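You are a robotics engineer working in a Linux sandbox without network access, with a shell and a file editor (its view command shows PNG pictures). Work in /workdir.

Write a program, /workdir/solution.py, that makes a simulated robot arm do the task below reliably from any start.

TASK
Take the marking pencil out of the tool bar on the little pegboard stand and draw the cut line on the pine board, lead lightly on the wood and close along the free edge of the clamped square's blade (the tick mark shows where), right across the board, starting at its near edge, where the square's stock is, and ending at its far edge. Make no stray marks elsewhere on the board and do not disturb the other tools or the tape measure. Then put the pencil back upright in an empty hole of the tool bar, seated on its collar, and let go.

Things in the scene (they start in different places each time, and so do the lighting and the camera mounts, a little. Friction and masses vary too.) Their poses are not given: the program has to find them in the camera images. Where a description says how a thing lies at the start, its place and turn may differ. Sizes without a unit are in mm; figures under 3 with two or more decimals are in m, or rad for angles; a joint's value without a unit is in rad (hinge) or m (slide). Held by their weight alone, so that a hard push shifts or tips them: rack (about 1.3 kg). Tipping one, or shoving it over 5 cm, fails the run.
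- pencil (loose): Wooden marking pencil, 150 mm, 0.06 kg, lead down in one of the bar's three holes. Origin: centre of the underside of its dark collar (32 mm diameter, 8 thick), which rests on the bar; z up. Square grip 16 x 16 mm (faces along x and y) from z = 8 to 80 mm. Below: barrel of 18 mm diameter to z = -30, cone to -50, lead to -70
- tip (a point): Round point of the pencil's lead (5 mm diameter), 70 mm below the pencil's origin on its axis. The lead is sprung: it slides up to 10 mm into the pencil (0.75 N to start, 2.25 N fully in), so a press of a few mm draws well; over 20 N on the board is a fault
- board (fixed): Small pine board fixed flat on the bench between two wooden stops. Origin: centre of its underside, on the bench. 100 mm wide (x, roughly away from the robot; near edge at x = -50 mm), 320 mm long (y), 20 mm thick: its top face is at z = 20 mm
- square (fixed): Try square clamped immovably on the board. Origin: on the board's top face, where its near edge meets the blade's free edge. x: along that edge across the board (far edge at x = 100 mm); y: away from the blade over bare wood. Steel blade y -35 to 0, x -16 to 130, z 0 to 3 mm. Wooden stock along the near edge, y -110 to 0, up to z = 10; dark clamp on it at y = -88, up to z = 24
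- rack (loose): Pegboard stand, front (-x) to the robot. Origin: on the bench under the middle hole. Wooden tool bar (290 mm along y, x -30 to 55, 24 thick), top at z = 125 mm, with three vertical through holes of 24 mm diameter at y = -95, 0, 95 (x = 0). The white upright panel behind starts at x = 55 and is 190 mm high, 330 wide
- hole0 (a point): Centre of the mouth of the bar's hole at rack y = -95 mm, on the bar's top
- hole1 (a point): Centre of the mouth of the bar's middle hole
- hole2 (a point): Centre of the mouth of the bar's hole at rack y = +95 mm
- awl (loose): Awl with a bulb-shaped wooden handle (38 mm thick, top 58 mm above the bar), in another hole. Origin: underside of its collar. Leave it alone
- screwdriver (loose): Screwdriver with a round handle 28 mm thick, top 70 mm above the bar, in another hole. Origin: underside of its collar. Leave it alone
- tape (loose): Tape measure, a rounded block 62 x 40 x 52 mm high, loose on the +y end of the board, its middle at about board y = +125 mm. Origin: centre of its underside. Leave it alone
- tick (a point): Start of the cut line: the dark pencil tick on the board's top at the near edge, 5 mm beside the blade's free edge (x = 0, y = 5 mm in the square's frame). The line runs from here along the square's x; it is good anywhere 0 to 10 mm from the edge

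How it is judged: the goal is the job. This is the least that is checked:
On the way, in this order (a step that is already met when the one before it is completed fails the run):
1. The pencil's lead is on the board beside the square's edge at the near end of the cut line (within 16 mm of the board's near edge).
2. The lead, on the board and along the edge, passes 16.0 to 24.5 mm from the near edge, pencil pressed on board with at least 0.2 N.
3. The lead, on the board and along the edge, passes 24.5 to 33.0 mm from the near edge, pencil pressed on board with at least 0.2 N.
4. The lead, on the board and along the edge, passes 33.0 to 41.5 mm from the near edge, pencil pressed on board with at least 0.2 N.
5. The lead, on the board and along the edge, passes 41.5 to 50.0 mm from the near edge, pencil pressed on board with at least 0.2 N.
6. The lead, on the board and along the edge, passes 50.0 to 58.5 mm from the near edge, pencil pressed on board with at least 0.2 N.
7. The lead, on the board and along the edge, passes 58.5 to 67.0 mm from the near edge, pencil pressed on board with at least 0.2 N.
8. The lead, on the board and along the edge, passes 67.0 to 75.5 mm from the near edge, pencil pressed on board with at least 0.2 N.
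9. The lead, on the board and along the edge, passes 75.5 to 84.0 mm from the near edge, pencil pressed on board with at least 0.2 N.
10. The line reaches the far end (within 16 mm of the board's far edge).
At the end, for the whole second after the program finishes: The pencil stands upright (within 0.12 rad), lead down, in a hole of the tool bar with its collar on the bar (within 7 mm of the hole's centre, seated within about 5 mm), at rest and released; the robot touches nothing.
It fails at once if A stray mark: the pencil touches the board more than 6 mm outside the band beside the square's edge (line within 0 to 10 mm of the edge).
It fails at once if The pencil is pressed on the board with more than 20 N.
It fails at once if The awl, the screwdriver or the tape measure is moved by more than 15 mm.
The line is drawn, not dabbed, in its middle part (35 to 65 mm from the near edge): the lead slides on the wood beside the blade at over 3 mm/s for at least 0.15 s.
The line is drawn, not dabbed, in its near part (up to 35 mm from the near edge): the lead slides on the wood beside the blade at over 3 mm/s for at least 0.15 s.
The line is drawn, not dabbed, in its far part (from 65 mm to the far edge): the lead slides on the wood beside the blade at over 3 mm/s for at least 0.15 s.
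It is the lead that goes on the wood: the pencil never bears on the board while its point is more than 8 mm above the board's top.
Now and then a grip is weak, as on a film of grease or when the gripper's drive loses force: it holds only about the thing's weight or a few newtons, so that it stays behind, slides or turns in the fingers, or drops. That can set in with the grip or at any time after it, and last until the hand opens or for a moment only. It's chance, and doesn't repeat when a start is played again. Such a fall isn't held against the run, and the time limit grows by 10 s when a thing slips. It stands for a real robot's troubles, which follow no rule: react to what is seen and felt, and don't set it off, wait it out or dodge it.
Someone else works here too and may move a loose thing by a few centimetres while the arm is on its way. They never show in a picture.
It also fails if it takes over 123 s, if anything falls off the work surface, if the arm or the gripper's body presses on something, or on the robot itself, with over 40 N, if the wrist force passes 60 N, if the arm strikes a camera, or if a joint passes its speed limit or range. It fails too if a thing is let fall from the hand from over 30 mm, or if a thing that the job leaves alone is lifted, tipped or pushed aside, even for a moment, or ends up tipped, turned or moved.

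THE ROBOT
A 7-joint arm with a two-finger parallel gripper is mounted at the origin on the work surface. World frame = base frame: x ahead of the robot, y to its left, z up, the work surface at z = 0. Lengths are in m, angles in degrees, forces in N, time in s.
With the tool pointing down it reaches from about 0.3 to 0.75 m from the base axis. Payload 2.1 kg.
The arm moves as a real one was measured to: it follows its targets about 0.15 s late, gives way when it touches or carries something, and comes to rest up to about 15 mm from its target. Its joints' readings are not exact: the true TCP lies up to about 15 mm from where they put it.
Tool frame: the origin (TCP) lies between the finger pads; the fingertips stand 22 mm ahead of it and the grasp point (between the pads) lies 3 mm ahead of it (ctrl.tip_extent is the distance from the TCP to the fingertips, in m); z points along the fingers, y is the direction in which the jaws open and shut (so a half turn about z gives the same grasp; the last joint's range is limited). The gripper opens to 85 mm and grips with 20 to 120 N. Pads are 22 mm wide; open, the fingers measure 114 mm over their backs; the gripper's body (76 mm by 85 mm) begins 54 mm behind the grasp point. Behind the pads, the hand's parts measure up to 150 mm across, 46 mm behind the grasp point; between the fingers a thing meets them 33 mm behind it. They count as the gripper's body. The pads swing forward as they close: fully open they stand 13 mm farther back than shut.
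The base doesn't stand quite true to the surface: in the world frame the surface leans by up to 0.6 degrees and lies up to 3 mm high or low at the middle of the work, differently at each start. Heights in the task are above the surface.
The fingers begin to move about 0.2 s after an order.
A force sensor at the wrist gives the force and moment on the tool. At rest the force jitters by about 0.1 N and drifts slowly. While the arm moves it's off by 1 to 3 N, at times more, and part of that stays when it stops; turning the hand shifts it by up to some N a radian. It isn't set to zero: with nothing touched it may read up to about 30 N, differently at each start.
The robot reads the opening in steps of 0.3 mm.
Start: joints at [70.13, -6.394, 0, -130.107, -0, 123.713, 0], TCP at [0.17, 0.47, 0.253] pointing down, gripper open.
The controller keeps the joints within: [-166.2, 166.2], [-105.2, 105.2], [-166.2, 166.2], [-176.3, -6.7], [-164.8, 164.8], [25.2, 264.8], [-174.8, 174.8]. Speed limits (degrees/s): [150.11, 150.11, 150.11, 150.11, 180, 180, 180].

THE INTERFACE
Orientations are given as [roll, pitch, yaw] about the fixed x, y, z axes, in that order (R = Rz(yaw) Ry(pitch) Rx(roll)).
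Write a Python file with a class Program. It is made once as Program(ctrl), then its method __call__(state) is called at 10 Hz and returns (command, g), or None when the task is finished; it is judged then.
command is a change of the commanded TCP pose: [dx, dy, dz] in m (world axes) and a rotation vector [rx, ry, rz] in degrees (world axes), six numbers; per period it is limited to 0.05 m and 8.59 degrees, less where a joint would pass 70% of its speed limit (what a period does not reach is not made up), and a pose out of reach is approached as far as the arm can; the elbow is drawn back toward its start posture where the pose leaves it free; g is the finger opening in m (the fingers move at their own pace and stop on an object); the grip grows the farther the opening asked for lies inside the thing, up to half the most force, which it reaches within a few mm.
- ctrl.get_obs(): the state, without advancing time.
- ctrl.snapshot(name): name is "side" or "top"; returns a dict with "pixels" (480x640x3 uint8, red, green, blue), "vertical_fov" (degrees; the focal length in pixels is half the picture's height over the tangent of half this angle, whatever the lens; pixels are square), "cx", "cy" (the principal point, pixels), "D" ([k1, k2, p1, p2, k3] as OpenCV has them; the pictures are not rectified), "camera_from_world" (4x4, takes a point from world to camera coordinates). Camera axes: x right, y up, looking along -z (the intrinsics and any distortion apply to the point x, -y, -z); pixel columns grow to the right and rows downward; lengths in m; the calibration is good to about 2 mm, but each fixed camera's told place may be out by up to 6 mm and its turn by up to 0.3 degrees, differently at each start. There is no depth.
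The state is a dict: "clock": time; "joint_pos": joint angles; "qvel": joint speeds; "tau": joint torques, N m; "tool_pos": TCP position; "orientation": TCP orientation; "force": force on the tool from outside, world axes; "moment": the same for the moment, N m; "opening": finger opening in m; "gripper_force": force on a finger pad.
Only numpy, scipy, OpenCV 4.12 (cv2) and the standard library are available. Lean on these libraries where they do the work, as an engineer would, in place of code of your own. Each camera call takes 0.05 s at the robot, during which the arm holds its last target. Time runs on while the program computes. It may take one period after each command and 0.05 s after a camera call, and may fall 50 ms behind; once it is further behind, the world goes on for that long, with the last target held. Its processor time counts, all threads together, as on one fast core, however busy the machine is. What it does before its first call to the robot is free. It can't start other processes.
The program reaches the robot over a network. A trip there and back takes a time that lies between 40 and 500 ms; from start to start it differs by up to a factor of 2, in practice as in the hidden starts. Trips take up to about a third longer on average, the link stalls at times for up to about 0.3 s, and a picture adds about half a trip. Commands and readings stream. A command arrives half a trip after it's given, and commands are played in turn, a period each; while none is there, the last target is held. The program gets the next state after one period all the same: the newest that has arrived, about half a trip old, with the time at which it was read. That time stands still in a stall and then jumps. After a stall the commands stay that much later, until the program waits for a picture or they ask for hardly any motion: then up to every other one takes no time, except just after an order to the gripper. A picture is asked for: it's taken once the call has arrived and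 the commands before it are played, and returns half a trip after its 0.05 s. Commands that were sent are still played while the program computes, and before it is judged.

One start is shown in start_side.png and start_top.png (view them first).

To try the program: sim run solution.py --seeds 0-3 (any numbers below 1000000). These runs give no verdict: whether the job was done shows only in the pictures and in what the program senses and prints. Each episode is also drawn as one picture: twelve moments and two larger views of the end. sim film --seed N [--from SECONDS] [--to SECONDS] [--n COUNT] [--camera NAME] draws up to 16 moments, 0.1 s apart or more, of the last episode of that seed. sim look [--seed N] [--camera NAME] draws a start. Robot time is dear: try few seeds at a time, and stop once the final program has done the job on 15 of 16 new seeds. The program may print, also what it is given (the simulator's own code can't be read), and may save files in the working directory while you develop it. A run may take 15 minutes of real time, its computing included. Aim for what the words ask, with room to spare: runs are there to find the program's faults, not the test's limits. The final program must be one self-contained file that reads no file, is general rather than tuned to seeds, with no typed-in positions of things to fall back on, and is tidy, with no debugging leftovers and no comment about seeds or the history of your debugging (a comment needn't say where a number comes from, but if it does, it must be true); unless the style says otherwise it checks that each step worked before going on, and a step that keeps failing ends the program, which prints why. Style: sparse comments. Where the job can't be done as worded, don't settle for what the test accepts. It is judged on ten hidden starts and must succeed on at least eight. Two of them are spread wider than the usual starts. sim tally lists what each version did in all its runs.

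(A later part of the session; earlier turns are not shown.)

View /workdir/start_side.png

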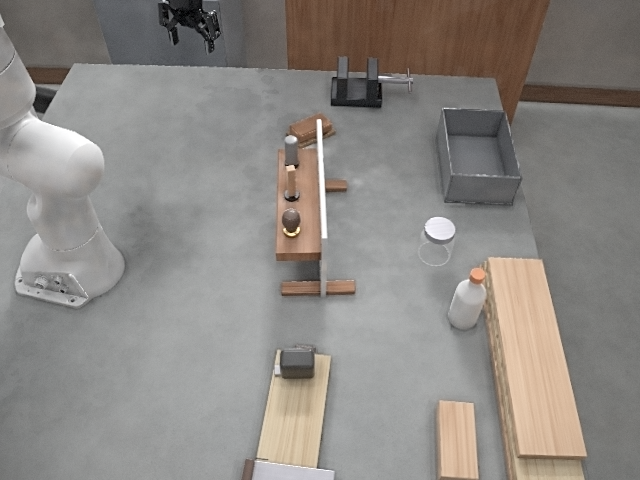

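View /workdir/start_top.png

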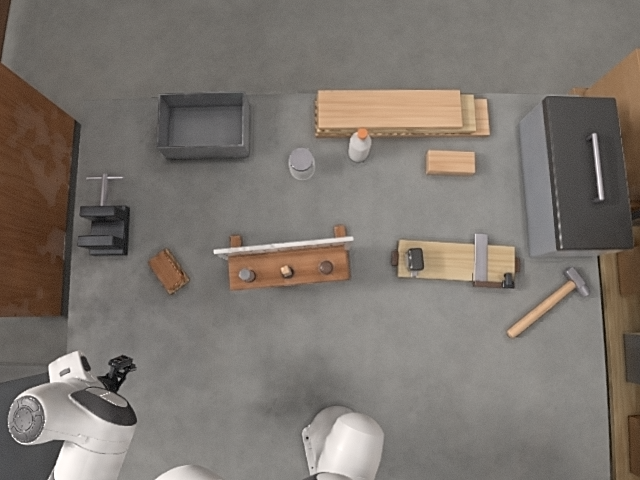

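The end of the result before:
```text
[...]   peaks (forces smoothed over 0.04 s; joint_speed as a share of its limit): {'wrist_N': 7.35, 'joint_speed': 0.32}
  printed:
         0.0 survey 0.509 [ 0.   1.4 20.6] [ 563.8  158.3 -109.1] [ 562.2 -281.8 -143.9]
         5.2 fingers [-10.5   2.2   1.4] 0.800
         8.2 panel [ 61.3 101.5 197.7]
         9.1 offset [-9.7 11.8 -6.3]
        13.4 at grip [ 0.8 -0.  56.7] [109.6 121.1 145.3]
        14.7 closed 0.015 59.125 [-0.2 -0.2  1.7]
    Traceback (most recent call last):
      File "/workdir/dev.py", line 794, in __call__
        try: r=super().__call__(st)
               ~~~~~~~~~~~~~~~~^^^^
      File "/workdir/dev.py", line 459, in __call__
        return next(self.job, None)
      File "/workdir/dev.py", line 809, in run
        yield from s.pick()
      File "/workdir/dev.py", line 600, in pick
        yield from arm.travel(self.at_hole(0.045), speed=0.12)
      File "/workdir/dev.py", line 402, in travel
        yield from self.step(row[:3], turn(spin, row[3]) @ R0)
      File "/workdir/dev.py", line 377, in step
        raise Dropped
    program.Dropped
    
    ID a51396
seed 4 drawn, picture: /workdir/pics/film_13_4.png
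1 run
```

```bash
cd /workdir; python3 trace.py a51396 14 18 rack 1; cat solution.py devtail.py exp1.py > dev.py; sim run dev.py --seeds 5
```

```text
14.0 at gri [ -0.  95. 183.] [  0.8  95.  181.7] [-5.5  1.  -1.3] [-1.7 -1.5  0. ] 54.9 0
14.1 at gri [ -0.  95. 183.] [  0.8  95.  181.7] [-5.6  1.  -1.4] [-1.7 -1.5  0. ] 54.9 0
14.2 at gri [ -0.  95. 183.] [  0.8  95.  181.7] [-5.6  1.  -1.3] [-1.7 -1.5  0. ] 54.9 0
14.3 at gri [ -0.  95. 183.] [  0.8  95.  181.7] [-5.6  1.1 -1.5] [-1.7 -1.5  0. ] 46.8 0
14.4 at gri [ -0.  95. 183.] [  0.8  95.1 181.7] [-5.4  1.1 -1.5] [-1.7 -1.5  0. ] 31.9 0
14.5 at gri [ -0.  95. 183.] [  0.8  95.1 181.7] [-5.4  1.  -1.1] [-1.7 -1.5  0. ] 21.7 0
14.6 at gri [ -0.  95. 183.] [  0.9  95.2 181.8] [-5.8  0.6 -0.1] [-1.7 -1.5  0. ] 15.3 59
14.7 closed [-0.  95.  60.2] [ 1.6 95.6 57.5] [-5.8  0.7 -0. ] [-1.7 -1.5  0. ] 15.3 59
14.8 closed [-0.  95.  63.2] [ 1.6 95.6 57.5] [-5.5  0.8 -1.9] [-1.7 -1.5  0. ] 15.6 25
14.9 closed [-0.  95.  67.7] [ 1.6 95.6 57.5] [-5.5  0.7 -2.1] [-1.7 -1.5  0. ] 15.9 5
15.0 closed [-0.  95.  73.7] [ 1.6 95.6 57.5] [-5.5  0.8 -1.8] [-1.7 -1.5  0. ] 15.9 5
15.1 closed [-0.  95.  79.7] [ 1.6 95.6 57.5] [-5.5  0.7 -1.8] [-1.7 -1.5  0. ] 15.9 5
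15.2 closed [-0.  95.  85.7] [ 1.6 95.6 57.6] [-5.5  0.6 -2.3] [-1.7 -1.5  0. ] 15.9 5
15.3 closed [-0.  95.  91.7] [ 2.1 96.  59. ] [-5.7  0.7 -2.4] [-1.7 -1.5  0. ] 15.9 5
15.4 closed [-0.  95.  97.7] [ 2.7 96.6 64. ] [-5.4  0.1 -2.6] [-2.  -1.6  0. ] 15.9 5
15.5 closed [ -0.   95.  103.7] [ 2.7 96.7 71.1] [-5.8  0.9 -2.2] [-2.2 -1.8  0. ] 15.9 4
15.6 closed [ -0.   95.  109.7] [ 2.6 96.7 78.6] [-5.5  1.2 -1.7] [-2.5 -1.9  0. ] 15.9 4
15.7 closed [ -0.   95.  114.9] [ 2.2 96.5 85.2] [-6.   0.4 -1.8] [-2.7 -2.   0. ] 15.9 5
15.8 closed [ -0.   95.  118.3] [ 2.  96.4 91.3] [-6.1  0.9 -2.2] [-2.9 -2.1  0. ] 15.9 5
15.9 closed [ -0.   95.  118.7] [ 2.  96.3 96.4] [-5.6  0.4 -2.1] [-3.1 -2.2  0. ] 15.6 5
16.0 closed [ -0.   95.  120.8] [  2.   96.2 101.2] [-5.9  0.4 -2.4] [-3.1 -2.2  0. ] 12.2 0
16.1 closed [ -0.   95.  120.8] [  1.9  96.1 109.1] [-5.6  0.7 -2.1] [-3.1 -2.2  0. ] 0.0 0
seed 5: ran (44.46 s, 0.62 s of it while the program computed)
  peaks (forces smoothed over 0.04 s; joint_speed as a share of its limit): {'wrist_N': 8.24, 'joint_speed': 0.25}
  printed:
         0.0 survey 0.515 [ 0.  22.5  2.4] [ 520.   321.1 -101.3] [ 536.3 -223.3 -206.7]
         5.7 fingers [-9.4  4.9  5.3] 0.946
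         8.6 panel [ 60.5 -38.3 200.6]
         9.4 offset [-8.5 18.7 -5.3]
        13.8 at grip [ 1.1 -0.6 56.6] [ -8.7  -3.1 -45.5]
        15.2 closed 0.016 62.004 [-567.4  321.2 -596.6]
    10.0 16.27 62.38
    12.0 16.27 62.38
    13.0 16.27 62.38
    14.0 16.27 62.38
    14.2 16.27 62.38
    14.4 16.27 62.38
    14.6 16.27 62.38
    14.8 16.27 62.38
    15.0 16.27 62.38
    15.2 16.27 62.38
    15.4 16.27 62.38
    15.6 16.27 62.38
    15.8 16.27 62.38
    16.0 16.27 61.5
    16.2 16.27 54.75
    16.4 16.61 48.32
    ID 9ccc84
seed 5 drawn, picture: /workdir/pics/film_14_5.png
1 run
```

```bash
cd /workdir; cp data/r_9ccc84.pkl data/lying1.pkl; python3 - <<'E'
import pickle,cv2,numpy as np
d=pickle.load(open('data/lying1.pkl','rb'))
cv2.imwrite('m1.png',cv2.resize(np.hstack([s[2]['pixels'][...,::-1] for s in d['S'][-2:]]),None,fx=1.5,fy=1.5,interpolation=cv2.INTER_CUBIC))
E
cat > exp1.py <<'E'

_P2=Program
class Program(_P2):
    def run(s):
        a=s.arm; s.survey()
        yield from s.pick()
        p=s.at_hole(0,-.13); p[2]=0.02
        yield from a.travel(s.at_hole(.04,-.13),p+.03*Z,p,R=turn(Y,.5)@a.R,speed=.15); yield from a.rest()
        o=a.state['opening']; a.holding=False
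        for g in o+np.arange(0,.0032,.0001):
            a.grip=g; yield from a.wait(.7); print(round(g*1e3,2),round(a.state['opening']*1e3,2),round(a.state['gripper_force'],2),end=' ')
            if a.state['gripper_force']<25:
                b,m=find_ball(s.look(),a.where(PADS),a.attitude(),s.ball,.07); print(b*1e3,round(m,2),end='')
            print()
            if a.state['gripper_force']<.1: break
        yield from s.release(); yield from a.wait(.5)
        yield from s.stand_clear(); s.look('top'); s.look()
E
cat solution.py devtail.py exp1.py > dev.py; sim run dev.py --seeds 6
```

View /workdir/m1.png

```text
seed 6: ran (37.3 s, 0.57 s of it while the program computed)
  peaks (forces smoothed over 0.04 s; joint_speed as a share of its limit): {'wrist_N': 8.34, 'joint_speed': 0.26}
  printed:
         0.0 survey 0.425 [18.   0.2  2.2] [481.  237.4 271.8] [ 551.8 -168.6  -73.5]
         5.0 fingers [-1.5  5.   5.5] 1.126
         7.6 panel [ 60.3 -99.2 201.3]
         8.4 offset [-0.9 17.9 -5.8]
        12.7 at grip [ 0.6 -0.4 56.5] [ 159.3 -124.6  439.8]
        14.1 closed 0.015 58.441 [-28.5 120.7 525.4]
    15.26 15.25 58.36 
    15.35 15.59 38.56 
    15.46 15.59 32.59 
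    15.56 15.59 26.61 
    15.66 15.59 20.62 [ -2.5   0.  123.2] 1.29
    15.76 15.93 14.63 [ -2.3   0.  123.4] 1.29
    15.86 15.93 8.64 [ -2.5   0.  123.6] 1.29
    15.96 15.93 2.63 [ -2.3   0.  123.6] 1.29
    16.06 15.93 0.66 [  6.7   0.  135.2] 1.37
    16.15 16.27 0.17 [  4.3   0.  137. ] 1.19
    16.26 16.27 0.0 [ 58.7   0.  178.4] 0.34
    ID da59ee
seed 6 drawn, picture: /workdir/pics/film_15_6.png
1 run
```

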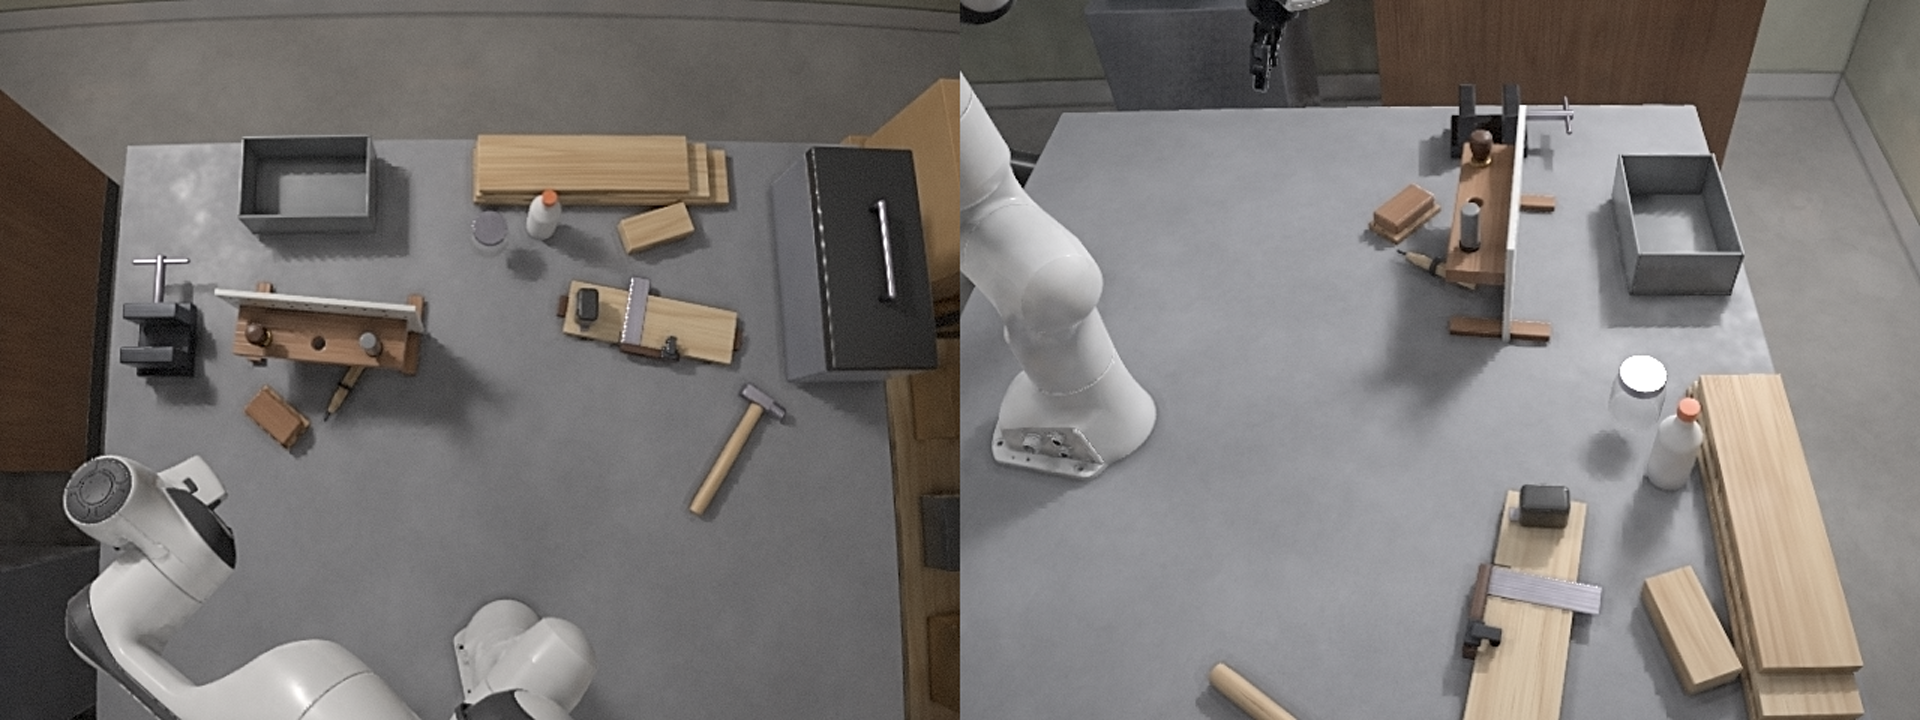

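```bash
cd /workdir; cp data/r_da59ee.pkl data/lying2.pkl; python3 trace.py 0020be 69 77 rack 3 | cut -c1-12,75-; python3 - <<'E'
s=open('solution.py').read()
def rep(a,b,n=1):
    global s
    assert s.count(a)>=1,a
    s=s.replace(a,b)
def between(a,b,new):
    global s
    i=s.index(a); j=s.index(b,i); s=s[:i]+new+s[j:]
rep("0.0057, 0.003, 0.097, 0.005","0.006, 0.0035, 0.097, 0.005\nFRONT = -0.13       # the pencil is carried this far in front of the holes")
rep("def lead_scores(view, balls, pads):","def lead_scores(view, empty, balls, pads):")
rep('''    return dark * wood
''','''    rim = sample(view.light, *[0.07 * up + 0.015 * (front + s * side) for s in (-0.3, 0, 0.3)]).mean(1)
    collar = np.clip((np.log(shaft[:, 0] + 8) - rim) / 0.2, 0.5, 1)
    new = np.clip((sample(empty.light, *heights).mean(1) - lead) / 0.4, 0, 1)
    return dark * wood * collar * new
''')
rep("def find_ball(view, pads,","def find_ball(view, empty, pads,")
rep("lead_scores(view, pads + (","lead_scores(view, empty, pads + (")
rep("find_ball(view, arm.where(PADS)",'find_ball(view, self.scene["side"], arm.where(PADS)')
open('solution.py','w').write(s)
E
cat > t4.py <<'E'
from solution import *
import pickle,glob
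np.set_printoptions(precision=1,suppress=True,linewidth=200)
for f in sorted(glob.glob('data/r_*')):
    d=pickle.load(open(f,'rb')); e=View(d['S'][1][2]); out=[]
    for tag,i,at,st,off in d['M']:
        if tag!='ball': continue
        v=View(d['S'][i][2]); R=Rot.from_euler('xyz',st['orientation'],degrees=True).as_matrix(); pads=st['tool_pos']+off+R@PADS
        old=R.T@(at[1]-st['tool_pos']-off); b,m=find_ball(v,e,pads,R,np.array([0,0,.13]),.075)
        t=np.array([0,0,.13])+grid(-.075,.075,-.05,.05,0,.001).reshape(-1,3)[:,[0,2,1]]; t=t[np.linalg.norm(t-b,axis=1)>.012]
        out.append(f'{np.linalg.norm(b-old)*1e3:.1f}/{m:.2f}/{lead_scores(v,e,pads+(t-PADS)@R.T,pads).max():.2f}')
    print(f,*out)
E
python3 t4.py
```

```text
69.1 at gri .   1.4] 54.9 0
69.4 at gri .   1.4] 20.3 1
69.7 closed 4] 15.3 59
70.0 closed  1.4] 15.3 59
70.3 closed  1.4] 15.3 59
70.6 closed .   1.4] 15.3 59
70.9 closed .   1.4] 15.3 59
71.2 closed  -1.   1.4] 15.3 59
71.5 closed  -1.   1.4] 15.3 59
71.8 closed  -1.   1.4] 15.3 59
72.0 closed  -1.   1.4] 15.9 14
72.4 closed  -1.   1.4] 15.9 13
72.7 closed  -1.   1.4] 15.9 13
73.0 closed  -1.   1.4] 15.9 13
73.3 closed 3.9 -1.   1.4] 15.9 13
73.6 closed 3.9 -1.   1.4] 15.9 13
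73.9 closed  [-3.9 -1.   1.4] 15.9 13
74.2 closed  [-3.9 -1.   1.4] 15.9 13
74.5 closed  [-3.9 -1.   1.4] 15.9 13
74.8 closed  [-3.9 -1.   1.4] 15.9 13
75.1 closed  [-3.9 -1.   1.4] 15.9 13
75.4 closed  [-3.9 -1.   1.4] 15.9 13
75.7 closed  [-3.9 -1.   1.4] 15.9 13
76.0 closed  [-3.9 -1.   1.4] 15.9 13
76.3 closed  [-3.9 -1.   1.4] 15.9 13
76.6 closed  [-3.9 -1.   1.4] 15.9 13
data/r_0020be.pkl 0.1/1.44/0.23 0.1/1.34/0.20 10.1/0.56/0.43 1.5/0.74/0.31 0.1/1.68/0.33 0.1/1.36/0.08 0.1/0.82/0.28 0.3/1.49/0.36 0.2/1.35/0.35
data/r_9ccc84.pkl
data/r_a51396.pkl
data/r_da59ee.pkl
data/r_daa4d2.pkl 0.2/1.58/0.23 0.4/1.54/0.28 0.2/1.56/0.22 0.0/0.85/0.51
data/r_e35a08.pkl 0.0/1.76/0.22 0.0/1.70/0.40 0.2/1.59/0.33 0.4/0.66/0.22
data/r_e7d12c.pkl 0.3/1.09/0.24 0.1/1.14/0.25 0.1/1.08/0.22 0.1/0.55/0.27
```

```bash
cd /workdir; python3 - <<'E'
s=open('solution.py').read()
def rep(a,b,n=1):
    global s
    assert s.count(a)>=1,a
    s=s.replace(a,b)
def between(a,b,new):
    global s
    i=s.index(a); j=s.index(b,i); s=s[:i]+new+s[j:]
rep("for s in (-0.3, 0, 0.3)]).mean(1)\n    collar","for h in (0.065, 0.068, 0.071)]).min(1)\n    collar")
rep("0.07 * up + 0.015 * (front + s * side)","h * up + 0.015 * front")
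between("def search(","def edge_points",'''def search(view, patches, yaws=range(-44, 45, 4), step=0.005):
    """Best (score, pose) within reach for a pattern of (image, weight, x0, x1, y0, y1, z) patches."""
    area = (0.1, 0.95, -0.85, 0.85)
    planes = [view.sample(p[0], grid(*area, p[6], step)) for p in patches]
    cells = grid(*area, 0, step)
    half = step * (4 + int(np.abs([p[2:6] for p in patches]).max() / step))
    window = grid(-half, half + step / 2, -half, half + step / 2, 0, step)
    too_far = np.linalg.norm(cells, axis=-1) > 0.85
    best = (-np.inf, None)
    for yaw in np.radians(yaws):
        x, y, _ = np.moveaxis(window @ turn(Z, yaw), -1, 0)
        total = -9.0 * too_far
        for plane, (_, weight, x0, x1, y0, y1, _) in zip(planes, patches):
            k = ((x > x0) & (x < x1) & (y > y0) & (y < y1)).astype(np.float32)
            total += cv2.filter2D(plane, -1, k * np.float32(weight / k.sum()))
        i = np.unravel_index(total.argmax(), total.shape)
        if total[i] > best[0]:
            best = (total[i], np.array([*cells[i][:2], yaw]))
    return best


''')
rep('''"""The square's pose as the side camera sees it, and the weaker of the two matches."""''','''"""The board's pose, the square's pose as the side camera sees it, and the weaker of two matches."""''')
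rep("    return np.array([*seen[:2], (seen[2] + pose[2]) / 2])","    return board, np.array([*seen[:2], (seen[2] + pose[2]) / 2])")
rep("def find_fingertips(",'''def find_fallen_pencil(top, empty):
    """Match and pose (x toward the butt) of a pencil lying where the earlier picture has none."""
    change = top.smooth - empty.smooth
    change -= np.median(change[::4, ::4], (0, 1))
    new = np.clip((np.linalg.norm(change * np.float32([0.4, 1, 1]), axis=-1) - 2.5) / 4, 0, 1)
    wood = top.woods()[0] * new
    dark = np.clip((empty.light - top.light) / 0.4, 0, 1)
    z = 0.018
    return search(top, [(wood, 0.6, 0.014, 0.078, -0.007, 0.007, z), (wood, 0.4, -0.042, -0.006, -0.007, 0.007, z),
                        (dark, 0.4, -0.001, 0.009, -0.015, 0.015, z), (wood, -0.3, -0.085, -0.06, -0.007, 0.007, z),
                        (wood, -0.4, -0.04, 0.08, 0.017, 0.027, z), (wood, -0.4, -0.04, 0.08, -0.027, -0.017, z)],
                  range(0, 360, 8), 0.004)


def find_fingertips(''')
between("def find_ball(","# ------",'''def find_ball(view, empty, hand, R, pivot, guess, reach):
    """The ball in the hand's middle plane (tool coordinates), within reach of the guess, and the match."""
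    for r, step in ((reach, 0.001), (0.0015, 0.0002)):
        tries = guess + grid(-r, r, -r, r, 0, step).reshape(-1, 3)[:, [0, 2, 1]]
        tries = tries[np.abs(np.linalg.norm(tries - pivot, axis=1) - 0.13) < 0.055]
        score = lead_scores(view, empty, hand + tries @ R.T, hand + R @ pivot)
        guess = tries[score.argmax()]
    return guess, score.max()


''')
rep('''    def jacobians(self):''','''    def feels(self, rest_force, limit):
        return lambda: np.linalg.norm(self.force() - rest_force) > limit

    def grip_weak(self):
        return self.holding and all(s["gripper_force"] < 25 for s in list(self.states)[-2:])

    def jacobians(self):''')
rep('''        def blocked():
            return (self.force()[2] - rest_force[2] > force and self.velocity()[2] > -0.4 * speed
                    or np.linalg.norm(self.force() - rest_force) > 8)

        yield from self.slide(end, speed, blocked)
''','''        def blocked():
            stalled = self.velocity()[2] > -0.4 * speed
            return self.force()[2] - rest_force[2] > force and stalled or self.feels(rest_force, 8)()

        yield from self.slide(end, speed, lambda: blocked() or stop())
''')
rep("def touch(self, end, speed, force, rest_force):","def touch(self, end, force, rest_force, stop=lambda: False, speed=0.011):")
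rep('''        return None


# ---------------------------------------------------------------- job''','''        return None

    def close(self):
        """Close the fingers. Returns whether they hold something of the pencil's thickness."""
        self.grip = 0.0
        before = self.state["opening"]
        for _ in range(25):
            yield from self.wait(DT)
            openings = [s["opening"] for s in list(self.states)[-2:]]
            if openings[-1] < before - 0.008 and np.ptp(openings) < 0.0005:
                break
        self.holding = 0.013 < self.state["opening"] < 0.0235
        return self.holding

    def release(self):
        self.grip, self.holding, self.point = OPEN, False, PADS
        for _ in range(25):
            yield from self.wait(DT)
            if self.state["opening"] > 0.04:
                return
        raise Failure("the fingers do not open")


# ---------------------------------------------------------------- job''')
rep("/ 0.8, 0.2) / DT))","/ 1.0, 0.2) / DT))")
s=s[:s.index("class Program:")]+'''class Program:
    def __init__(self, ctrl):
        self.ctrl = ctrl
        self.arm = None
        self.rack_offset = None
        self.drawn = False

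    def __call__(self, state):
        if self.arm is None:
            self.arm = Arm(state)
            self.home = np.array(state["tool_pos"])
            self.job = self.run()
        self.arm.update(state)
        return next(self.job, None)

    def look(self, name="side"):
        return View(self.ctrl.snapshot(name))

    def say(self, text):
        print(f"[{self.arm.state['clock']:5.1f} s] {text}")

    def run(self):
        try:
            self.survey()
            for _ in range(7):
                try:
                    yield from self.work()
                except RackMoved:
                    yield from self.find_rack_again()
                    self.rack_offset = None
                except Dropped:
                    yield from self.recover()
                if self.drawn and not self.arm.holding:
                    self.say("done: the line is drawn and the pencil is back in the bar")
                    return
            raise Failure("the pencil keeps slipping or the rack keeps moving")
        except Failure as why:
            self.say(f"giving up: {why}")

    def work(self):
        arm = self.arm
        if not arm.holding:
            if arm.state["clock"] > 105:
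                raise Failure("no time is left to draw the line")
            yield from self.pick()
        if not self.drawn:
            try:
                yield from self.draw()
                self.drawn = True
            except Slipped as why:
                self.say(f"the pencil slipped: {why}")
                yield from arm.slide(arm.target() + 0.02 * Z, 0.03)
                if LAST_REGRIP < arm.state["clock"] < 105:
                    return
        yield from self.put_back()

    # -- finding things

    def survey(self):
        for _ in range(3):
            top, side = self.look("top"), self.look()
            self.board, self.square, match = find_square(top, side)
            if match > 0.3 and self.read_rack(top, side):
                scores = pencil_scores(top, self.rack_top) + pencil_scores(side, self.rack)
                self.dbg('survey', match, scores, self.rack, self.square)
                if scores.max() > 4 + 1.5 * np.median(scores):
                    self.hole = scores.argmax()
                    self.empty = {"top": top, "side": side}
                    return
        raise Failure("cannot make out the rack, the pencil and the square")

    def read_rack(self, top, side):
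        self.rack_top, top_match = find_rack(top)
        self.rack, side_match = fit_edges(side, RACK_EDGES + RACK_END_EDGES, self.rack_top, 0.024, 0.015)
        self.side = side
        return min(top_match, side_match) > 0.3

    def check_rack(self):
        side = self.look()
        if not rack_in_place(self.side, side, self.rack):
            raise RackMoved
        return side

    def stand_clear(self):
        """Rise, and swing back toward the start, out of the cameras' way."""
        arm = self.arm
        x, y, z = arm.target()
        yield from arm.travel([x, y, max(z, 0.27)], [0.4, np.clip(y, -0.1, 0.3), 0.27],
                              [self.home[0] + 0.04, self.home[1], 0.27], speed=0.35)
        yield from arm.rest()

    def find_rack_again(self):
        self.say("the rack has been moved")
        yield from self.stand_clear()
        if not any(self.read_rack(self.look("top"), self.look()) for _ in range(3)):
            raise Failure("lost sight of the rack")

    def at_hole(self, height, x=0.0, y=0.0):
        return place(self.rack, [x, HOLES_Y[self.hole] + y, BAR_Z + height])

    def in_view(self, point):
        """The point, moved as far as needed into the side picture."""
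        for _ in range(40):
            if self.side.sees(point, 16):
                break
            point = point + 0.005 * unit(self.side.R[2] * [1, 1, 0])
        return point

    def sight_ball(self, view, reach):
        """The ball's place in the hand as this picture has it, or None if it is not seen."""
        arm = self.arm
        ball, match = find_ball(view, self.side, arm.where(np.zeros(3)), arm.attitude(), self.pivot, self.ball, reach)
        self.dbg('ball', ball - self.ball, match, view=view, at=[arm.where(self.ball), arm.where(ball)])
        return ball if match > 0.45 else None

    # -- taking the pencil

    def panel_spot(self):
        """A spot over the panel's top edge, near the pencil, where the fingers show against something light."""
        ys = np.linspace(-0.12, 0.12, 13)
        patch = grid(-0.03, 0.03, -0.04, 0.04, 0, 0.005).reshape(-1, 3)
        spots = np.array([(PANEL_X, y, PANEL_Z + 0.032) for y in ys])
        behind = self.side.sample(self.side.lab[..., 0], place(self.rack, spots[:, None] + patch))
        return spots[np.argmin((behind < 30).mean(1) + 0.5 * np.abs(ys - HOLES_Y[self.hole]))]

    def locate_hand(self):
        """Find the hand's offset at the rack by sighting the shut fingers and touching the panel's top."""
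        arm, R = self.arm, pointing_down(self.rack[2])
        arm.grip, arm.point = 0.0, FINGERTIPS
        spot = self.panel_spot()
        yield from arm.travel(place(self.rack, spot + [-0.08, 0, 0.035]), place(self.rack, spot + 0.03 * Z),
                              R=R, speed=0.3)
        for shuffle in (0, 0.02, -0.02):
            here = place(self.rack, spot + shuffle * Y)
            yield from arm.travel(here, speed=0.1)
            yield from arm.rest()
            side = self.check_rack()
            shift, match = find_fingertips(side, arm.where(), arm.attitude(), 0.026)
            self.dbg('fingers', shift, match, view=side, at=[arm.where(), arm.where() + shift])
            if match < 0.35:
                continue
            arm.offset = arm.offset + shift
            ray, rest_force = side.ray(arm.where()), arm.force(4)
            yield from arm.travel(here - 0.01 * Z, speed=0.05)
            contact = yield from arm.touch(here - 0.055 * Z, 2.0, rest_force)
            if contact is not None:
                arm.offset = arm.offset + ray * (PANEL_Z - contact[2]) / ray[2]
            yield from arm.travel(here + 0.005 * Z, speed=0.1)
            if contact is not None:
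                self.rack_offset = arm.offset
                self.dbg('offset', arm.offset)
                return
        raise Failure("cannot locate the hand at the rack")

    def pick(self):
        arm = self.arm
        if self.rack_offset is None:
            yield from self.locate_hand()
        arm.point, arm.grip, arm.offset = PADS, OPEN, self.rack_offset
        if arm.target()[2] > BAR_Z + 0.1 and np.linalg.norm(arm.target() - self.at_hole(0.115)) > 0.15:
            yield from arm.travel(self.at_hole(0.14), R=pointing_down(self.rack[2]))
        for _ in range(4):
            yield from arm.travel(self.at_hole(0.115), R=pointing_down(self.rack[2]), speed=0.15)
            yield from arm.rest()
            self.check_rack()
            if (yield from arm.slide(self.at_hole(GRIP_HEIGHT), 0.04, arm.feels(arm.force(4), 5))):
                self.say("the fingers met something on the way down")
                continue
            yield from arm.settle(0.002, 1.5)
            self.check_rack()
            if (yield from self.take()):
                return
        raise Failure("cannot get hold of the pencil")

    def take(self):
        """Close on the grip and draw the pencil out of its hole. A grip that fails in the hole is renewed."""
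        arm = self.arm
        for _ in range(3):
            if not (yield from arm.close()):
                yield from arm.release()
                return False
            self.dbg('closed', arm.state["opening"], arm.state["gripper_force"])
            self.hold(PADS, Z, arm.where()[2] - BAR_Z)
            seat = arm.target()
            if not (yield from arm.slide(seat + 0.055 * Z, 0.06, arm.grip_weak)):
                yield from arm.travel(self.at_hole(0.045), speed=0.12)
                return True
            self.say("the grip is weak: gripping again")
            arm.holding = False
            yield from arm.travel(seat + 0.002 * Z, speed=0.06)
            yield from arm.wait(0.3)
            yield from arm.release()
        return False

    def hold(self, pivot, axis, height):
        """Note how the pencil lies in the hand: gripped at this height above its collar's underside."""
        self.pivot, self.axis = pivot, axis
        self.arm.point = self.ball = pivot + (height + BALL_DROP) * axis

    def upright(self, yaw):
        """The hand's attitude that holds the pencil upright."""
        return pointing_down(yaw) @ turn(Y, -np.arctan2(self.axis[0], self.axis[2]))

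    def route(self, to_board):
        """The ball's way on from here: over bare bench in front of the rack, past its end, to above the blade."""
        end = np.sign(local(self.rack, [*self.square[:2], 0])[1]) * 0.19
        way = np.array([self.at_hole(0.04, FRONT), place(self.rack, [FRONT, end, 0.15]),
                        place(self.square, [0.04, -0.01, 0.13])])[::1 if to_board else -1]
        here = self.arm.target()
        way = way[np.linalg.norm(way - here, axis=1).argmin():]
        return [np.r_[here[:2], max(here[2], 0.13)], *way]

    # -- drawing

    def draw(self):
        arm = self.arm
        along, away = turn(Z, self.square[2]).T[:2]
        spot = place(self.square, [0.05, -0.02, BLADE_Z + BALL_R])
        ray = self.side.ray(spot)
        # Lean away from the blade, far enough for the camera to see the lead past the hand.
        lean = np.clip(np.radians(37) - np.arctan2(ray @ away, -ray[2]), np.radians(8), np.radians(20))
        R = turn(along, -lean) @ self.upright(self.square[2])
        self.check_grip()
        yield from arm.travel(*self.route(True), self.in_view(spot) - 0.055 * ray, R=R)
        yield from arm.rest()
        self.check_grip()
        sight = self.sight_lead(self.look(), 0.025)
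        if sight is None:
            raise Slipped("the lead is far from its place")
        if not (yield from self.touch_lead(spot, ray, sight)):
            raise Slipped("it gave way on the blade")

        press = PRESS * R @ self.axis
        start, end = (place(self.square, [x, LINE_Y, BOARD_Z + BALL_R]) + press for x in (LINE_X0, LINE_X1))
        clear = 0.019 * Z
        error = yield from self.ball_error(start + clear + 0.03 * along)
        if np.linalg.norm(error) > 0.005:
            raise Slipped("the lead shifted on the blade")
        arm.offset = arm.offset + error
        rest_force = arm.force(4)
        yield from arm.travel(start + clear + 0.03 * along, speed=0.06)
        yield from arm.slide(start + clear, 0.04)
        yield from arm.settle(0.0012, 1.5)
        self.check_grip()
        yield from self.stroke(start, end, rest_force)
        yield from arm.slide(end + clear, 0.05)
        error = yield from self.ball_error(end + clear - 0.025 * along)
        if abs(error @ along) > 0.006:
            raise Slipped("it turned in the fingers while drawing")

    def stroke(self, start, end, rest_force):
        arm = self.arm
        caught, presses = arm.feels(rest_force, 7), []

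        def watch():
            presses.append(arm.force()[2] - rest_force[2])
            return caught() or arm.grip_weak()

        stopped = yield from arm.slide(start, 0.012, caught)
        yield from arm.rest()
        self.dbg('stroke', local(self.square, arm.where()))
        stopped = stopped or (yield from arm.slide(end, 0.014, watch))
        self.check_grip()
        if stopped:
            raise Slipped("the lead caught on the way")
        yield from arm.rest()
        self.dbg('stroke end', np.percentile(presses, [0, 10, 50, 90, 100]), local(self.square, arm.where()))
        if np.percentile(presses, 10) < 0.3:
            raise Slipped("the lead was not felt on the wood")

    def check_grip(self):
        if self.arm.grip_weak():
            raise Slipped("the grip has gone weak")

    def sight_lead(self, view, limit):
        """Correct the offset across the line of sight. Returns that line, or None if the lead is not near."""
        arm = self.arm
        ball = self.sight_ball(view, 0.05)
        if ball is None:
            return None
        shift, ray = view.across(arm.where(ball), arm.where(ball) - arm.where()), view.ray(arm.where(ball))
        if np.linalg.norm(shift) > limit:
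            return None
        arm.offset = arm.offset + shift
        return ray

    def touch_lead(self, spot, way, sight):
        """Correct the offset along the line of sight by pushing the lead fully in on a surface."""
        arm = self.arm
        rest_force = arm.force(4)
        yield from arm.travel(spot - 0.045 * way, speed=0.1)
        yield from arm.slide(spot - 0.01 * way, 0.035, arm.feels(rest_force, 3))
        contact = yield from arm.touch(spot + 0.035 * way, 3.3, rest_force, arm.grip_weak)
        if contact is not None:
            depth = spot[2] + LEAD_TRAVEL * (arm.R @ self.axis)[2] - contact[2]
            arm.offset = arm.offset + sight * depth / sight[2]
            self.dbg('touch', depth, arm.offset - self.rack_offset)
        yield from arm.travel(arm.where() + 0.022 * Z, speed=0.1)
        return contact is not None

    def ball_error(self, hover):
        """Hover over clean wood and return the level shift from the ball's expected place to the seen one."""
        arm = self.arm
        yield from arm.travel(self.in_view(hover), speed=0.07)
        yield from arm.rest()
        view = self.look()
        ball = self.sight_ball(view, 0.015)
        if ball is None:
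            raise Slipped("the lead is not where it should be")
        shift, ray = arm.where(ball) - arm.where(), view.ray(arm.where(ball))
        self.dbg('ball error', (shift - ray * shift[2] / ray[2]) @ turn(Z, self.square[2]))
        return shift - ray * shift[2] / ray[2]

    # -- putting the pencil back

    def put_back(self):
        arm = self.arm
        arm.offset = self.rack_offset
        yield from arm.travel(*self.route(False), R=self.upright(self.rack[2]))
        for attempt in range(4):
            try:
                if (yield from self.aim(attempt > 1)) and (yield from self.insert()):
                    break
                yield from arm.slide(np.r_[arm.target()[:2], BAR_Z + 0.04], 0.05)
            except RackMoved:
                yield from self.find_rack_again()
                yield from arm.travel(self.at_hole(0.12, FRONT))
            aside = 0.015 * (-1) ** attempt
            yield from arm.travel(self.at_hole(0.04, FRONT + aside, aside), R=self.upright(self.rack[2]), speed=0.15)
        else:
            raise Failure("cannot get the pencil into the hole")
        yield from arm.release()
        yield from arm.travel(arm.target() - 0.06 * arm.R[:, 2], speed=0.1)
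        if self.drawn:
            yield from arm.travel(self.at_hole(0.15, FRONT), speed=0.2)
            yield from arm.rest()
            side = self.look()
            self.dbg('final', pencil_scores(side, self.rack), view=side, at=[self.at_hole(0.04), self.at_hole(0)])
            if pencil_scores(side, self.rack)[self.hole] < 0.35 * pencil_scores(self.empty["side"], self.first_rack)[self.hole]:
                raise Dropped
        else:
            yield from arm.travel(np.r_[arm.target()[:2], BAR_Z + 0.12], speed=0.15)

    def aim(self, by_touch):
        """Find the lead again in front of the hole. With the hand aslant its offset is unknown, so also touch the bar."""
        arm = self.arm
        yield from arm.rest()
        view = self.check_rack()
        if self.pivot is PADS:
            ball = self.sight_ball(view, 0.085)
            if ball is None:
                return False
            self.hold(PADS, unit(ball - PADS), np.linalg.norm(ball - PADS) - BALL_DROP)
            yield from arm.travel(self.at_hole(0.035, -0.06), R=self.upright(self.rack[2]), speed=0.15)
            if not by_touch:
                return True
            sight = view.ray(arm.where())
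        else:
            sight = self.sight_lead(view, 0.04)
        beside = -0.038 if self.hole == 0 else 0.038
        return sight is not None and (yield from self.touch_lead(self.at_hole(BALL_R, 0.005, beside), -Z, sight))

    def insert(self):
        arm = self.arm
        yield from arm.travel(self.at_hole(0.03), self.at_hole(0.015), speed=0.12)
        yield from arm.settle(0.003, 1.0)
        self.check_rack()
        rest_force = arm.force(4)
        if not (yield from arm.slide(self.at_hole(-0.012), 0.022, arm.feels(rest_force, 3))):
            yield from arm.slide(self.at_hole(0.009 - BALL_DROP), 0.035, arm.feels(rest_force, 4))
        contact = yield from arm.touch(self.at_hole(-0.014 - BALL_DROP), 2.0, rest_force)
        self.dbg('seat', contact is not None and local(self.rack, contact) - [0, HOLES_Y[self.hole], BAR_Z - BALL_DROP], arm.force() - rest_force)
        return contact is None or contact[2] < BAR_Z - BALL_DROP + 0.01

    # -- after a drop

    def recover(self):
        """Find the pencil after it has left the fingers; if it is not in its hole, pick it up."""
        arm = self.arm
        self.say("the pencil left the fingers")
        yield from arm.release()
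        for _ in range(3):
            yield from self.stand_clear()
            top, side = self.look("top"), self.look()
            if not rack_in_place(self.side, side, self.rack):
                self.read_rack(top, side)
            scores = pencil_scores(top, self.rack_top) + pencil_scores(side, self.rack)
            if scores[self.hole] > 0.5 * self.pencil_score:
                return
            match, pose = find_fallen_pencil(top, self.empty["top"])
            self.dbg('fallen', scores, match, pose, view=top, at=[place(pose, [.05, 0, .018]), place(pose, [0, 0, .018])])
            if match < 0.5:
                raise Failure("cannot find the fallen pencil")
            pose[:2] += (self.rack - self.rack_top)[:2]
            try:
                if (yield from self.fetch(pose)):
                    return
            except Dropped:
                self.say("the pencil left the fingers again")
            yield from arm.release()
        raise Failure("cannot pick the fallen pencil up")

    def room(self, pose, height):
        """The open hand's distance from the rack and the tape when it takes the lying pencil at this height."""
        hand = place(pose, [(height, y, 0) for y in (-0.045, 0, 0.045)])
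        outside = np.maximum(np.abs(local(self.rack, hand)[:, :2] - [0.035, 0]) - [0.07, 0.165], 0)
        tape = np.linalg.norm(hand - place(self.board, [0, 0.125, 0]), axis=1) - 0.025
        return min(np.linalg.norm(outside, axis=1).min(), tape.min())

    def feel_floor(self, point, floor):
        """Lower the hand's chosen point to the floor that is expected at this height."""
        arm = self.arm
        yield from arm.rest()
        rest_force = arm.force(4)
        yield from arm.slide(np.r_[point[:2], floor + 0.014], 0.04, arm.feels(rest_force, 4))
        return (yield from arm.touch(np.r_[point[:2], floor - 0.025], 2.0, rest_force, speed=0.014))

    def fetch(self, pose):
        """Lift the lying pencil, lay it on bare bench, and grip it there aslant so that it can be held upright."""
        arm = self.arm
        height = 0.048 if self.room(pose, 0.048) > 0.05 else max((0.048, -0.022), key=lambda h: self.room(pose, h))
        if self.room(pose, height) < 0.03:
            raise Failure("the pencil lies too close to the rack or the tape measure")
        grasp = place(pose, [height, 0, 0])
        floor = BOARD_Z * np.all(np.abs(local(self.board, grasp)[:2]) < [0.06, 0.17])
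        bearing = np.arctan2(grasp[1], grasp[0])
        yaw = bearing + np.clip((pose[2] - bearing + np.pi) % (2 * np.pi) - np.pi, -2.95, 2.95)
        arm.point, arm.offset = FINGERTIPS, self.rack_offset
        yield from arm.travel([0.4, np.clip(grasp[1], -0.1, 0.3), 0.25], grasp + 0.24 * Z,
                              R=pointing_down(0.7 * yaw), speed=0.35)
        yield from arm.travel(grasp + (floor + 0.04) * Z, R=pointing_down(yaw))
        if not (yield from self.grip_at_floor(grasp, floor)):
            return False

        heading = np.copysign(np.pi / 2, yaw - bearing) + self.rack[2]
        spot = self.route(False)[-1] * 0 + place(self.rack, [FRONT - 0.03, -0.16 * np.sign(self.rack[1] - self.square[1]), 0])
        yield from arm.travel(grasp + 0.11 * Z, speed=0.15)
        yield from arm.travel(np.r_[spot[0], grasp[1], 0.11] * 0.5 + (grasp + 0.11 * Z) * 0.5, spot + 0.1 * Z, spot + 0.03 * Z, R=pointing_down(heading))
        contact = yield from self.feel_floor(spot, 0.002)
        if contact is None:
            return False
        yield from arm.release()
        arm.point = FINGERTIPS
        spot = place([*spot[:2], heading], [0.046 - height, 0, 0])
        yield from arm.travel(spot + 0.032 * Z, R=pointing_down(heading) @ turn(Y, -SLANT), speed=0.1)
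        if not (yield from self.grip_at_floor(spot, 0.006)):
            return False
        slope = SLANT - np.radians(5)
        self.hold(FINGERTIPS.copy(), np.array([-np.cos(slope), 0, np.sin(slope)]), 0.046)
        arm.point = FINGERTIPS
        yield from arm.travel(spot + 0.15 * Z, speed=0.2)
        arm.point = self.ball
        yield from arm.travel(spot + 0.15 * Z, R=self.upright(self.rack[2]))
        return True

    def grip_at_floor(self, point, floor):
        arm = self.arm
        contact = yield from self.feel_floor(point, floor)
        self.dbg('floor', contact)
        if contact is None:
            return False
        yield from arm.travel(contact + 0.006 * Z, speed=0.05)
        held = yield from arm.close()
        self.dbg('closed', arm.state["opening"], arm.state["gripper_force"], local([0, 0, 0], arm.where()))
        return held

    def dbg(self, *a, **k):
        pass
'''
rep("FRONT = -0.13  ","SLANT = np.radians(52)\nLAST_REGRIP = 72    # s; after this there is no time to renew the grip at the rack\nFRONT = -0.13  ")
rep('''                    self.empty = {"top": top, "side": side}
''','''                    self.empty = {"top": top, "side": side}
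                    self.first_rack, self.pencil_score = self.rack, scores.max()
''')
open('solution.py','w').write(s)
E
python3 - <<'E'
from solution import *
import pickle,time
for f in ('lying1','lying2'):
    d=pickle.load(open(f'data/{f}.pkl','rb')); e=View(d['S'][0][2]); t=View(d['S'][-2][2]); t0=time.time()
    m,p=find_fallen_pencil(t,e); print(m,p,time.time()-t0,t.project(place(p,[[0,0,.018],[.08,0,.018]])))
    cv2.imwrite(f+'.png',cv2.resize(np.hstack([s[2]['pixels'][150:350,150:450,::-1] for s in d['S'][-2:]]),None,fx=3,fy=3,interpolation=cv2.INTER_CUBIC))
E
sh run.sh 7-14
```

View /workdir/lying2.png

```text
1.059380464721471 [0.456      0.29       5.72467995] 1.180668830871582 [[229.63673669 258.60181095]
 [245.13400538 234.07915282]]
1.2849656604230404 [0.432      0.07       5.86430629] 1.1509170532226562 [[307.29699631 270.6079728 ]
 [319.46181628 244.41087149]]
seed 7: ran (64.93 s, 0.63 s of it while the program computed)
  peaks (forces smoothed over 0.04 s; joint_speed as a share of its limit): {'wrist_N': 7.09, 'joint_speed': 0.29}
  printed:
         0.0 survey 0.481 [ 0.7  0.4 22.1] [ 480.   239.2 -502.2] [ 551.2 -270.5  146.9]
         4.8 fingers [-11.    3.4   3.5] 0.577
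         8.6 offset [-10.3  17.4  -7.5]
        14.1 closed 0.017 58.360
        21.9 ball [9.9 0.  2.5] 0.776
        27.1 touch 0.002 [ 9.2 -1.5  3.1]
        29.3 ball [-1.3  0.   1.1] 1.373
        29.3 ball error [-1.5 -0.8  0. ]
        34.2 stroke [ 3.4  4.2 19. ]
        41.6 stroke end [1.3 1.4 1.6 1.9 2.1] [97.3  5.1 17.3]
        43.8 ball [-0.3  0.  -1.1] 1.400
        43.8 ball error [-0.1  0.8  0. ]
        49.0 ball [-6.9  0.   0.9] 0.389
        50.7 ball [-6.1  0.   1.5] 0.455
        59.4 seat [-0.3  2.3 -1. ] [-0.6  1.7  3.8]
        63.1 final [0.  0.3 9.6]
    [ 63.1 s] done: the line is drawn and the pencil is back in the bar
    ID c36371
seed 8: ran (56.38 s, 0.66 s of it while the program computed)
  peaks (forces smoothed over 0.04 s; joint_speed as a share of its limit): {'wrist_N': 8.42, 'joint_speed': 0.32}
  printed:
         0.0 survey 0.521 [ 2.9 18.6  0. ] [527.3 280.9 486.7] [ 411.  -114.9  -60.6]
         5.3 fingers [-2.1 -0.3 -0.5] 0.470
         9.8 offset [-1.8  3.3 -3.5]
        15.2 closed 0.015 57.855
        21.2 ball [7.1 0.  0.1] 1.440
        26.6 touch 0.001 [ 7.1 -0.8  0.7]
        28.8 ball [-2.1  0.   2.7] 0.642
        28.8 ball error [-1.7 -2.   0. ]
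        35.2 stroke [ 3.7  6.6 17.9]
        42.7 stroke end [1.3 1.6 1.7 1.9 2. ] [98.2  4.7 17.3]
        44.7 ball [ 0.5  0.  -1.7] 0.676
        44.7 ball error [0.3 1.2 0. ]
        48.3 ball [  3.9   0.  -48.9] 0.117
        50.0 ball [  5.3   0.  -49.3] 0.080
        52.0 ball [ 0.7  0.  -2.3] 0.365
        53.7 ball [  4.7   0.  -49.3] 0.109
    [ 54.9 s] giving up: cannot get the pencil into the hole
    ID 70217b
seed 9: ran (59.63 s, 0.68 s of it while the program computed)
  peaks (forces smoothed over 0.04 s; joint_speed as a share of its limit): {'wrist_N': 6.54, 'joint_speed': 0.33}
  printed:
         0.0 survey 0.522 [ 0.3 19.4  0.9] [487.4 209.  400.4] [ 616.7 -146.9  183.2]
         4.7 fingers [-11.6   3.8   4.4] 0.592
         8.8 offset [-11.7  11.5  -2.1]
        14.0 closed 0.015 58.489
        20.7 ball [ 5.3  0.  -3.7] 0.588
        25.5 touch -0.004 [ 5.8  4.5 -1.7]
        27.7 ball [-0.7  0.  -0.1] 0.959
        27.7 ball error [-0.7  0.1  0. ]
        32.5 stroke [ 3.4  5.2 19.1]
        40.0 stroke end [1.1 1.2 1.4 1.7 1.9] [96.7  5.2 17.2]
        42.0 ball [-1.3  0.   1.9] 0.515
        42.0 ball error [-1.8 -1.3  0. ]
        45.7 ball [-0.9  0.  -1.9] 0.801
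        54.3 seat [0.5 0.1 1.9] [-0.7 -0.4  3.7]
        57.9 final [0.1 7.3 0.2]
    [ 57.9 s] done: the line is drawn and the pencil is back in the bar
    ID 926176
seed 10: ran (67.34 s, 0.68 s of it while the program computed)
  peaks (forces smoothed over 0.04 s; joint_speed as a share of its limit): {'wrist_N': 10.04, 'joint_speed': 0.3}
  printed:
         0.0 survey 0.490 [ 0. 20.  0.] [ 492.   147.6 -441.4] [ 548.7 -231.2  145.9]
         5.3 fingers [-6.4  8.4  8.3] 0.402
         9.4 offset [-6.7 21.5 -4.8]
        16.2 closed 0.017 58.514
        23.6 ball [3.7 0.  3.5] 0.698
        29.1 touch 0.001 [ 3.6 -2.   0.5]
        31.5 ball [-2.5  0.  -0.5] 0.877
        31.5 ball error [-2.5  0.3  0. ]
        36.9 stroke [ 3.2  4.3 18.8]
        44.5 stroke end [1.5 1.7 1.9 2.2 2.4] [97.7  5.2 17.2]
        46.7 ball [-0.7  0.  -1.1] 0.897
        46.7 ball error [-0.5  0.8  0. ]
        51.9 ball [-7.7  0.   0.1] 0.596
        61.4 seat [-1.   1.2  0.4] [-1.5  1.6  3.6]
        65.3 final [0.  7.2 0. ]
    [ 65.3 s] done: the line is drawn and the pencil is back in the bar
    ID 7a1bea
seed 11: ran (66.15 s, 0.67 s of it while the program computed)
  peaks (forces smoothed over 0.04 s; joint_speed as a share of its limit): {'wrist_N': 8.07, 'joint_speed': 0.27}
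  printed:
         0.0 survey 0.488 [ 0.   4.6 23. ] [ 502.4  143.2 -175.4] [ 428.1 -271.2 -160.9]
         5.8 fingers [-6.3  5.4  5.9] 0.756
        10.3 offset [-5.8 13.8 -1.2]
        16.0 closed 0.015 58.922
        22.4 ball [7.7 0.  0.1] 1.112
        27.6 touch -0.001 [ 7.5 -0.5 -2. ]
        29.8 ball [-1.3  0.   2.3] 1.072
        29.8 ball error [-1.  -1.6  0. ]
        35.9 stroke [ 3.7  3.7 18.5]
        43.5 stroke end [0.9 1.4 1.6 1.8 2. ] [98.   4.6 17.4]
        45.7 ball [-0.1  0.  -0.3] 1.056
        45.7 ball error [-0.1  0.2  0. ]
        50.8 ball [-4.5  0.  -0.3] 0.826
        60.3 seat [0.1 0.7 0.3] [-0.9  0.4  3.6]
        64.1 final [0.  2.2 8.3]
    [ 64.1 s] done: the line is drawn and the pencil is back in the bar
    ID 6968a2
seed 12: ran (25.36 s, 0.68 s of it while the program computed)
  peaks (forces smoothed over 0.04 s; joint_speed as a share of its limit): {'wrist_N': 28.07, 'joint_speed': 0.32}
  printed:
         0.0 survey 0.495 [19.5  3.1  1.3] [583.3 135.3  34.5] [ 392.9 -160.7 -163.1]
         6.5 fingers [-8.2 21.6 17.5] 0.796
         9.8 offset [-3.5 44.4 -6.9]
    [ 13.5 s] the fingers met something on the way down
    [ 16.9 s] the fingers met something on the way down
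    [ 20.2 s] the fingers met something on the way down
    [ 23.7 s] the fingers met something on the way down
    [ 23.7 s] giving up: cannot get hold of the pencil
    ID e18929
seed 13: ran (4.9 s, 0.72 s of it while the program computed)
  peaks (forces smoothed over 0.04 s; joint_speed as a share of its limit): {'wrist_N': 0.04, 'joint_speed': 0.0}
  printed:
    [  0.0 s] giving up: cannot make out the rack, the pencil and the square
    ID b13ab1
seed 14: ran (65.82 s, 0.68 s of it while the program computed)
  peaks (forces smoothed over 0.04 s; joint_speed as a share of its limit): {'wrist_N': 7.82, 'joint_speed': 0.28}
  printed:
         0.0 survey 0.513 [19.   0.2  1.7] [523.6 283.6 -13. ] [ 576.9 -149.3   95.6]
         5.8 fingers [-6.   1.2  0.8] 0.760
        10.3 offset [-5.5  7.  -3.9]
        16.2 closed 0.015 58.599
        23.1 ball [ 4.1  0.  -4.5] 1.803
        28.0 touch -0.005 [ 4.9  4.9 -2.6]
        30.2 ball [-0.7  0.   2.1] 1.376
        30.2 ball error [-1.  -1.5  0. ]
        35.7 stroke [ 3.4  5.3 18.6]
        43.3 stroke end [1.3 1.4 1.6 1.8 1.9] [96.8  5.4 17.3]
        45.4 ball [-0.3  0.  -1.7] 1.378
        45.4 ball error [0.  1.2 0. ]
        50.5 ball [-2.5  0.   1.3] 1.159
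        60.0 seat [ 0.7  1.4 -1.5] [-0.7  1.2  4.7]
        63.9 final [7.6 0.2 0.3]
    [ 63.9 s] done: the line is drawn and the pencil is back in the bar
    ID c7d235
seed 7 drawn, picture: /workdir/pics/film_23_7.png
seed 8 drawn, picture: /workdir/pics/film_23_8.png
seed 9 drawn, picture: /workdir/pics/film_23_9.png
seed 10 drawn, picture: /workdir/pics/film_23_10.png
seed 11 drawn, picture: /workdir/pics/film_23_11.png
seed 12 drawn, picture: /workdir/pics/film_23_12.png
seed 14 drawn, picture: /workdir/pics/film_23_14.png
8 run
```

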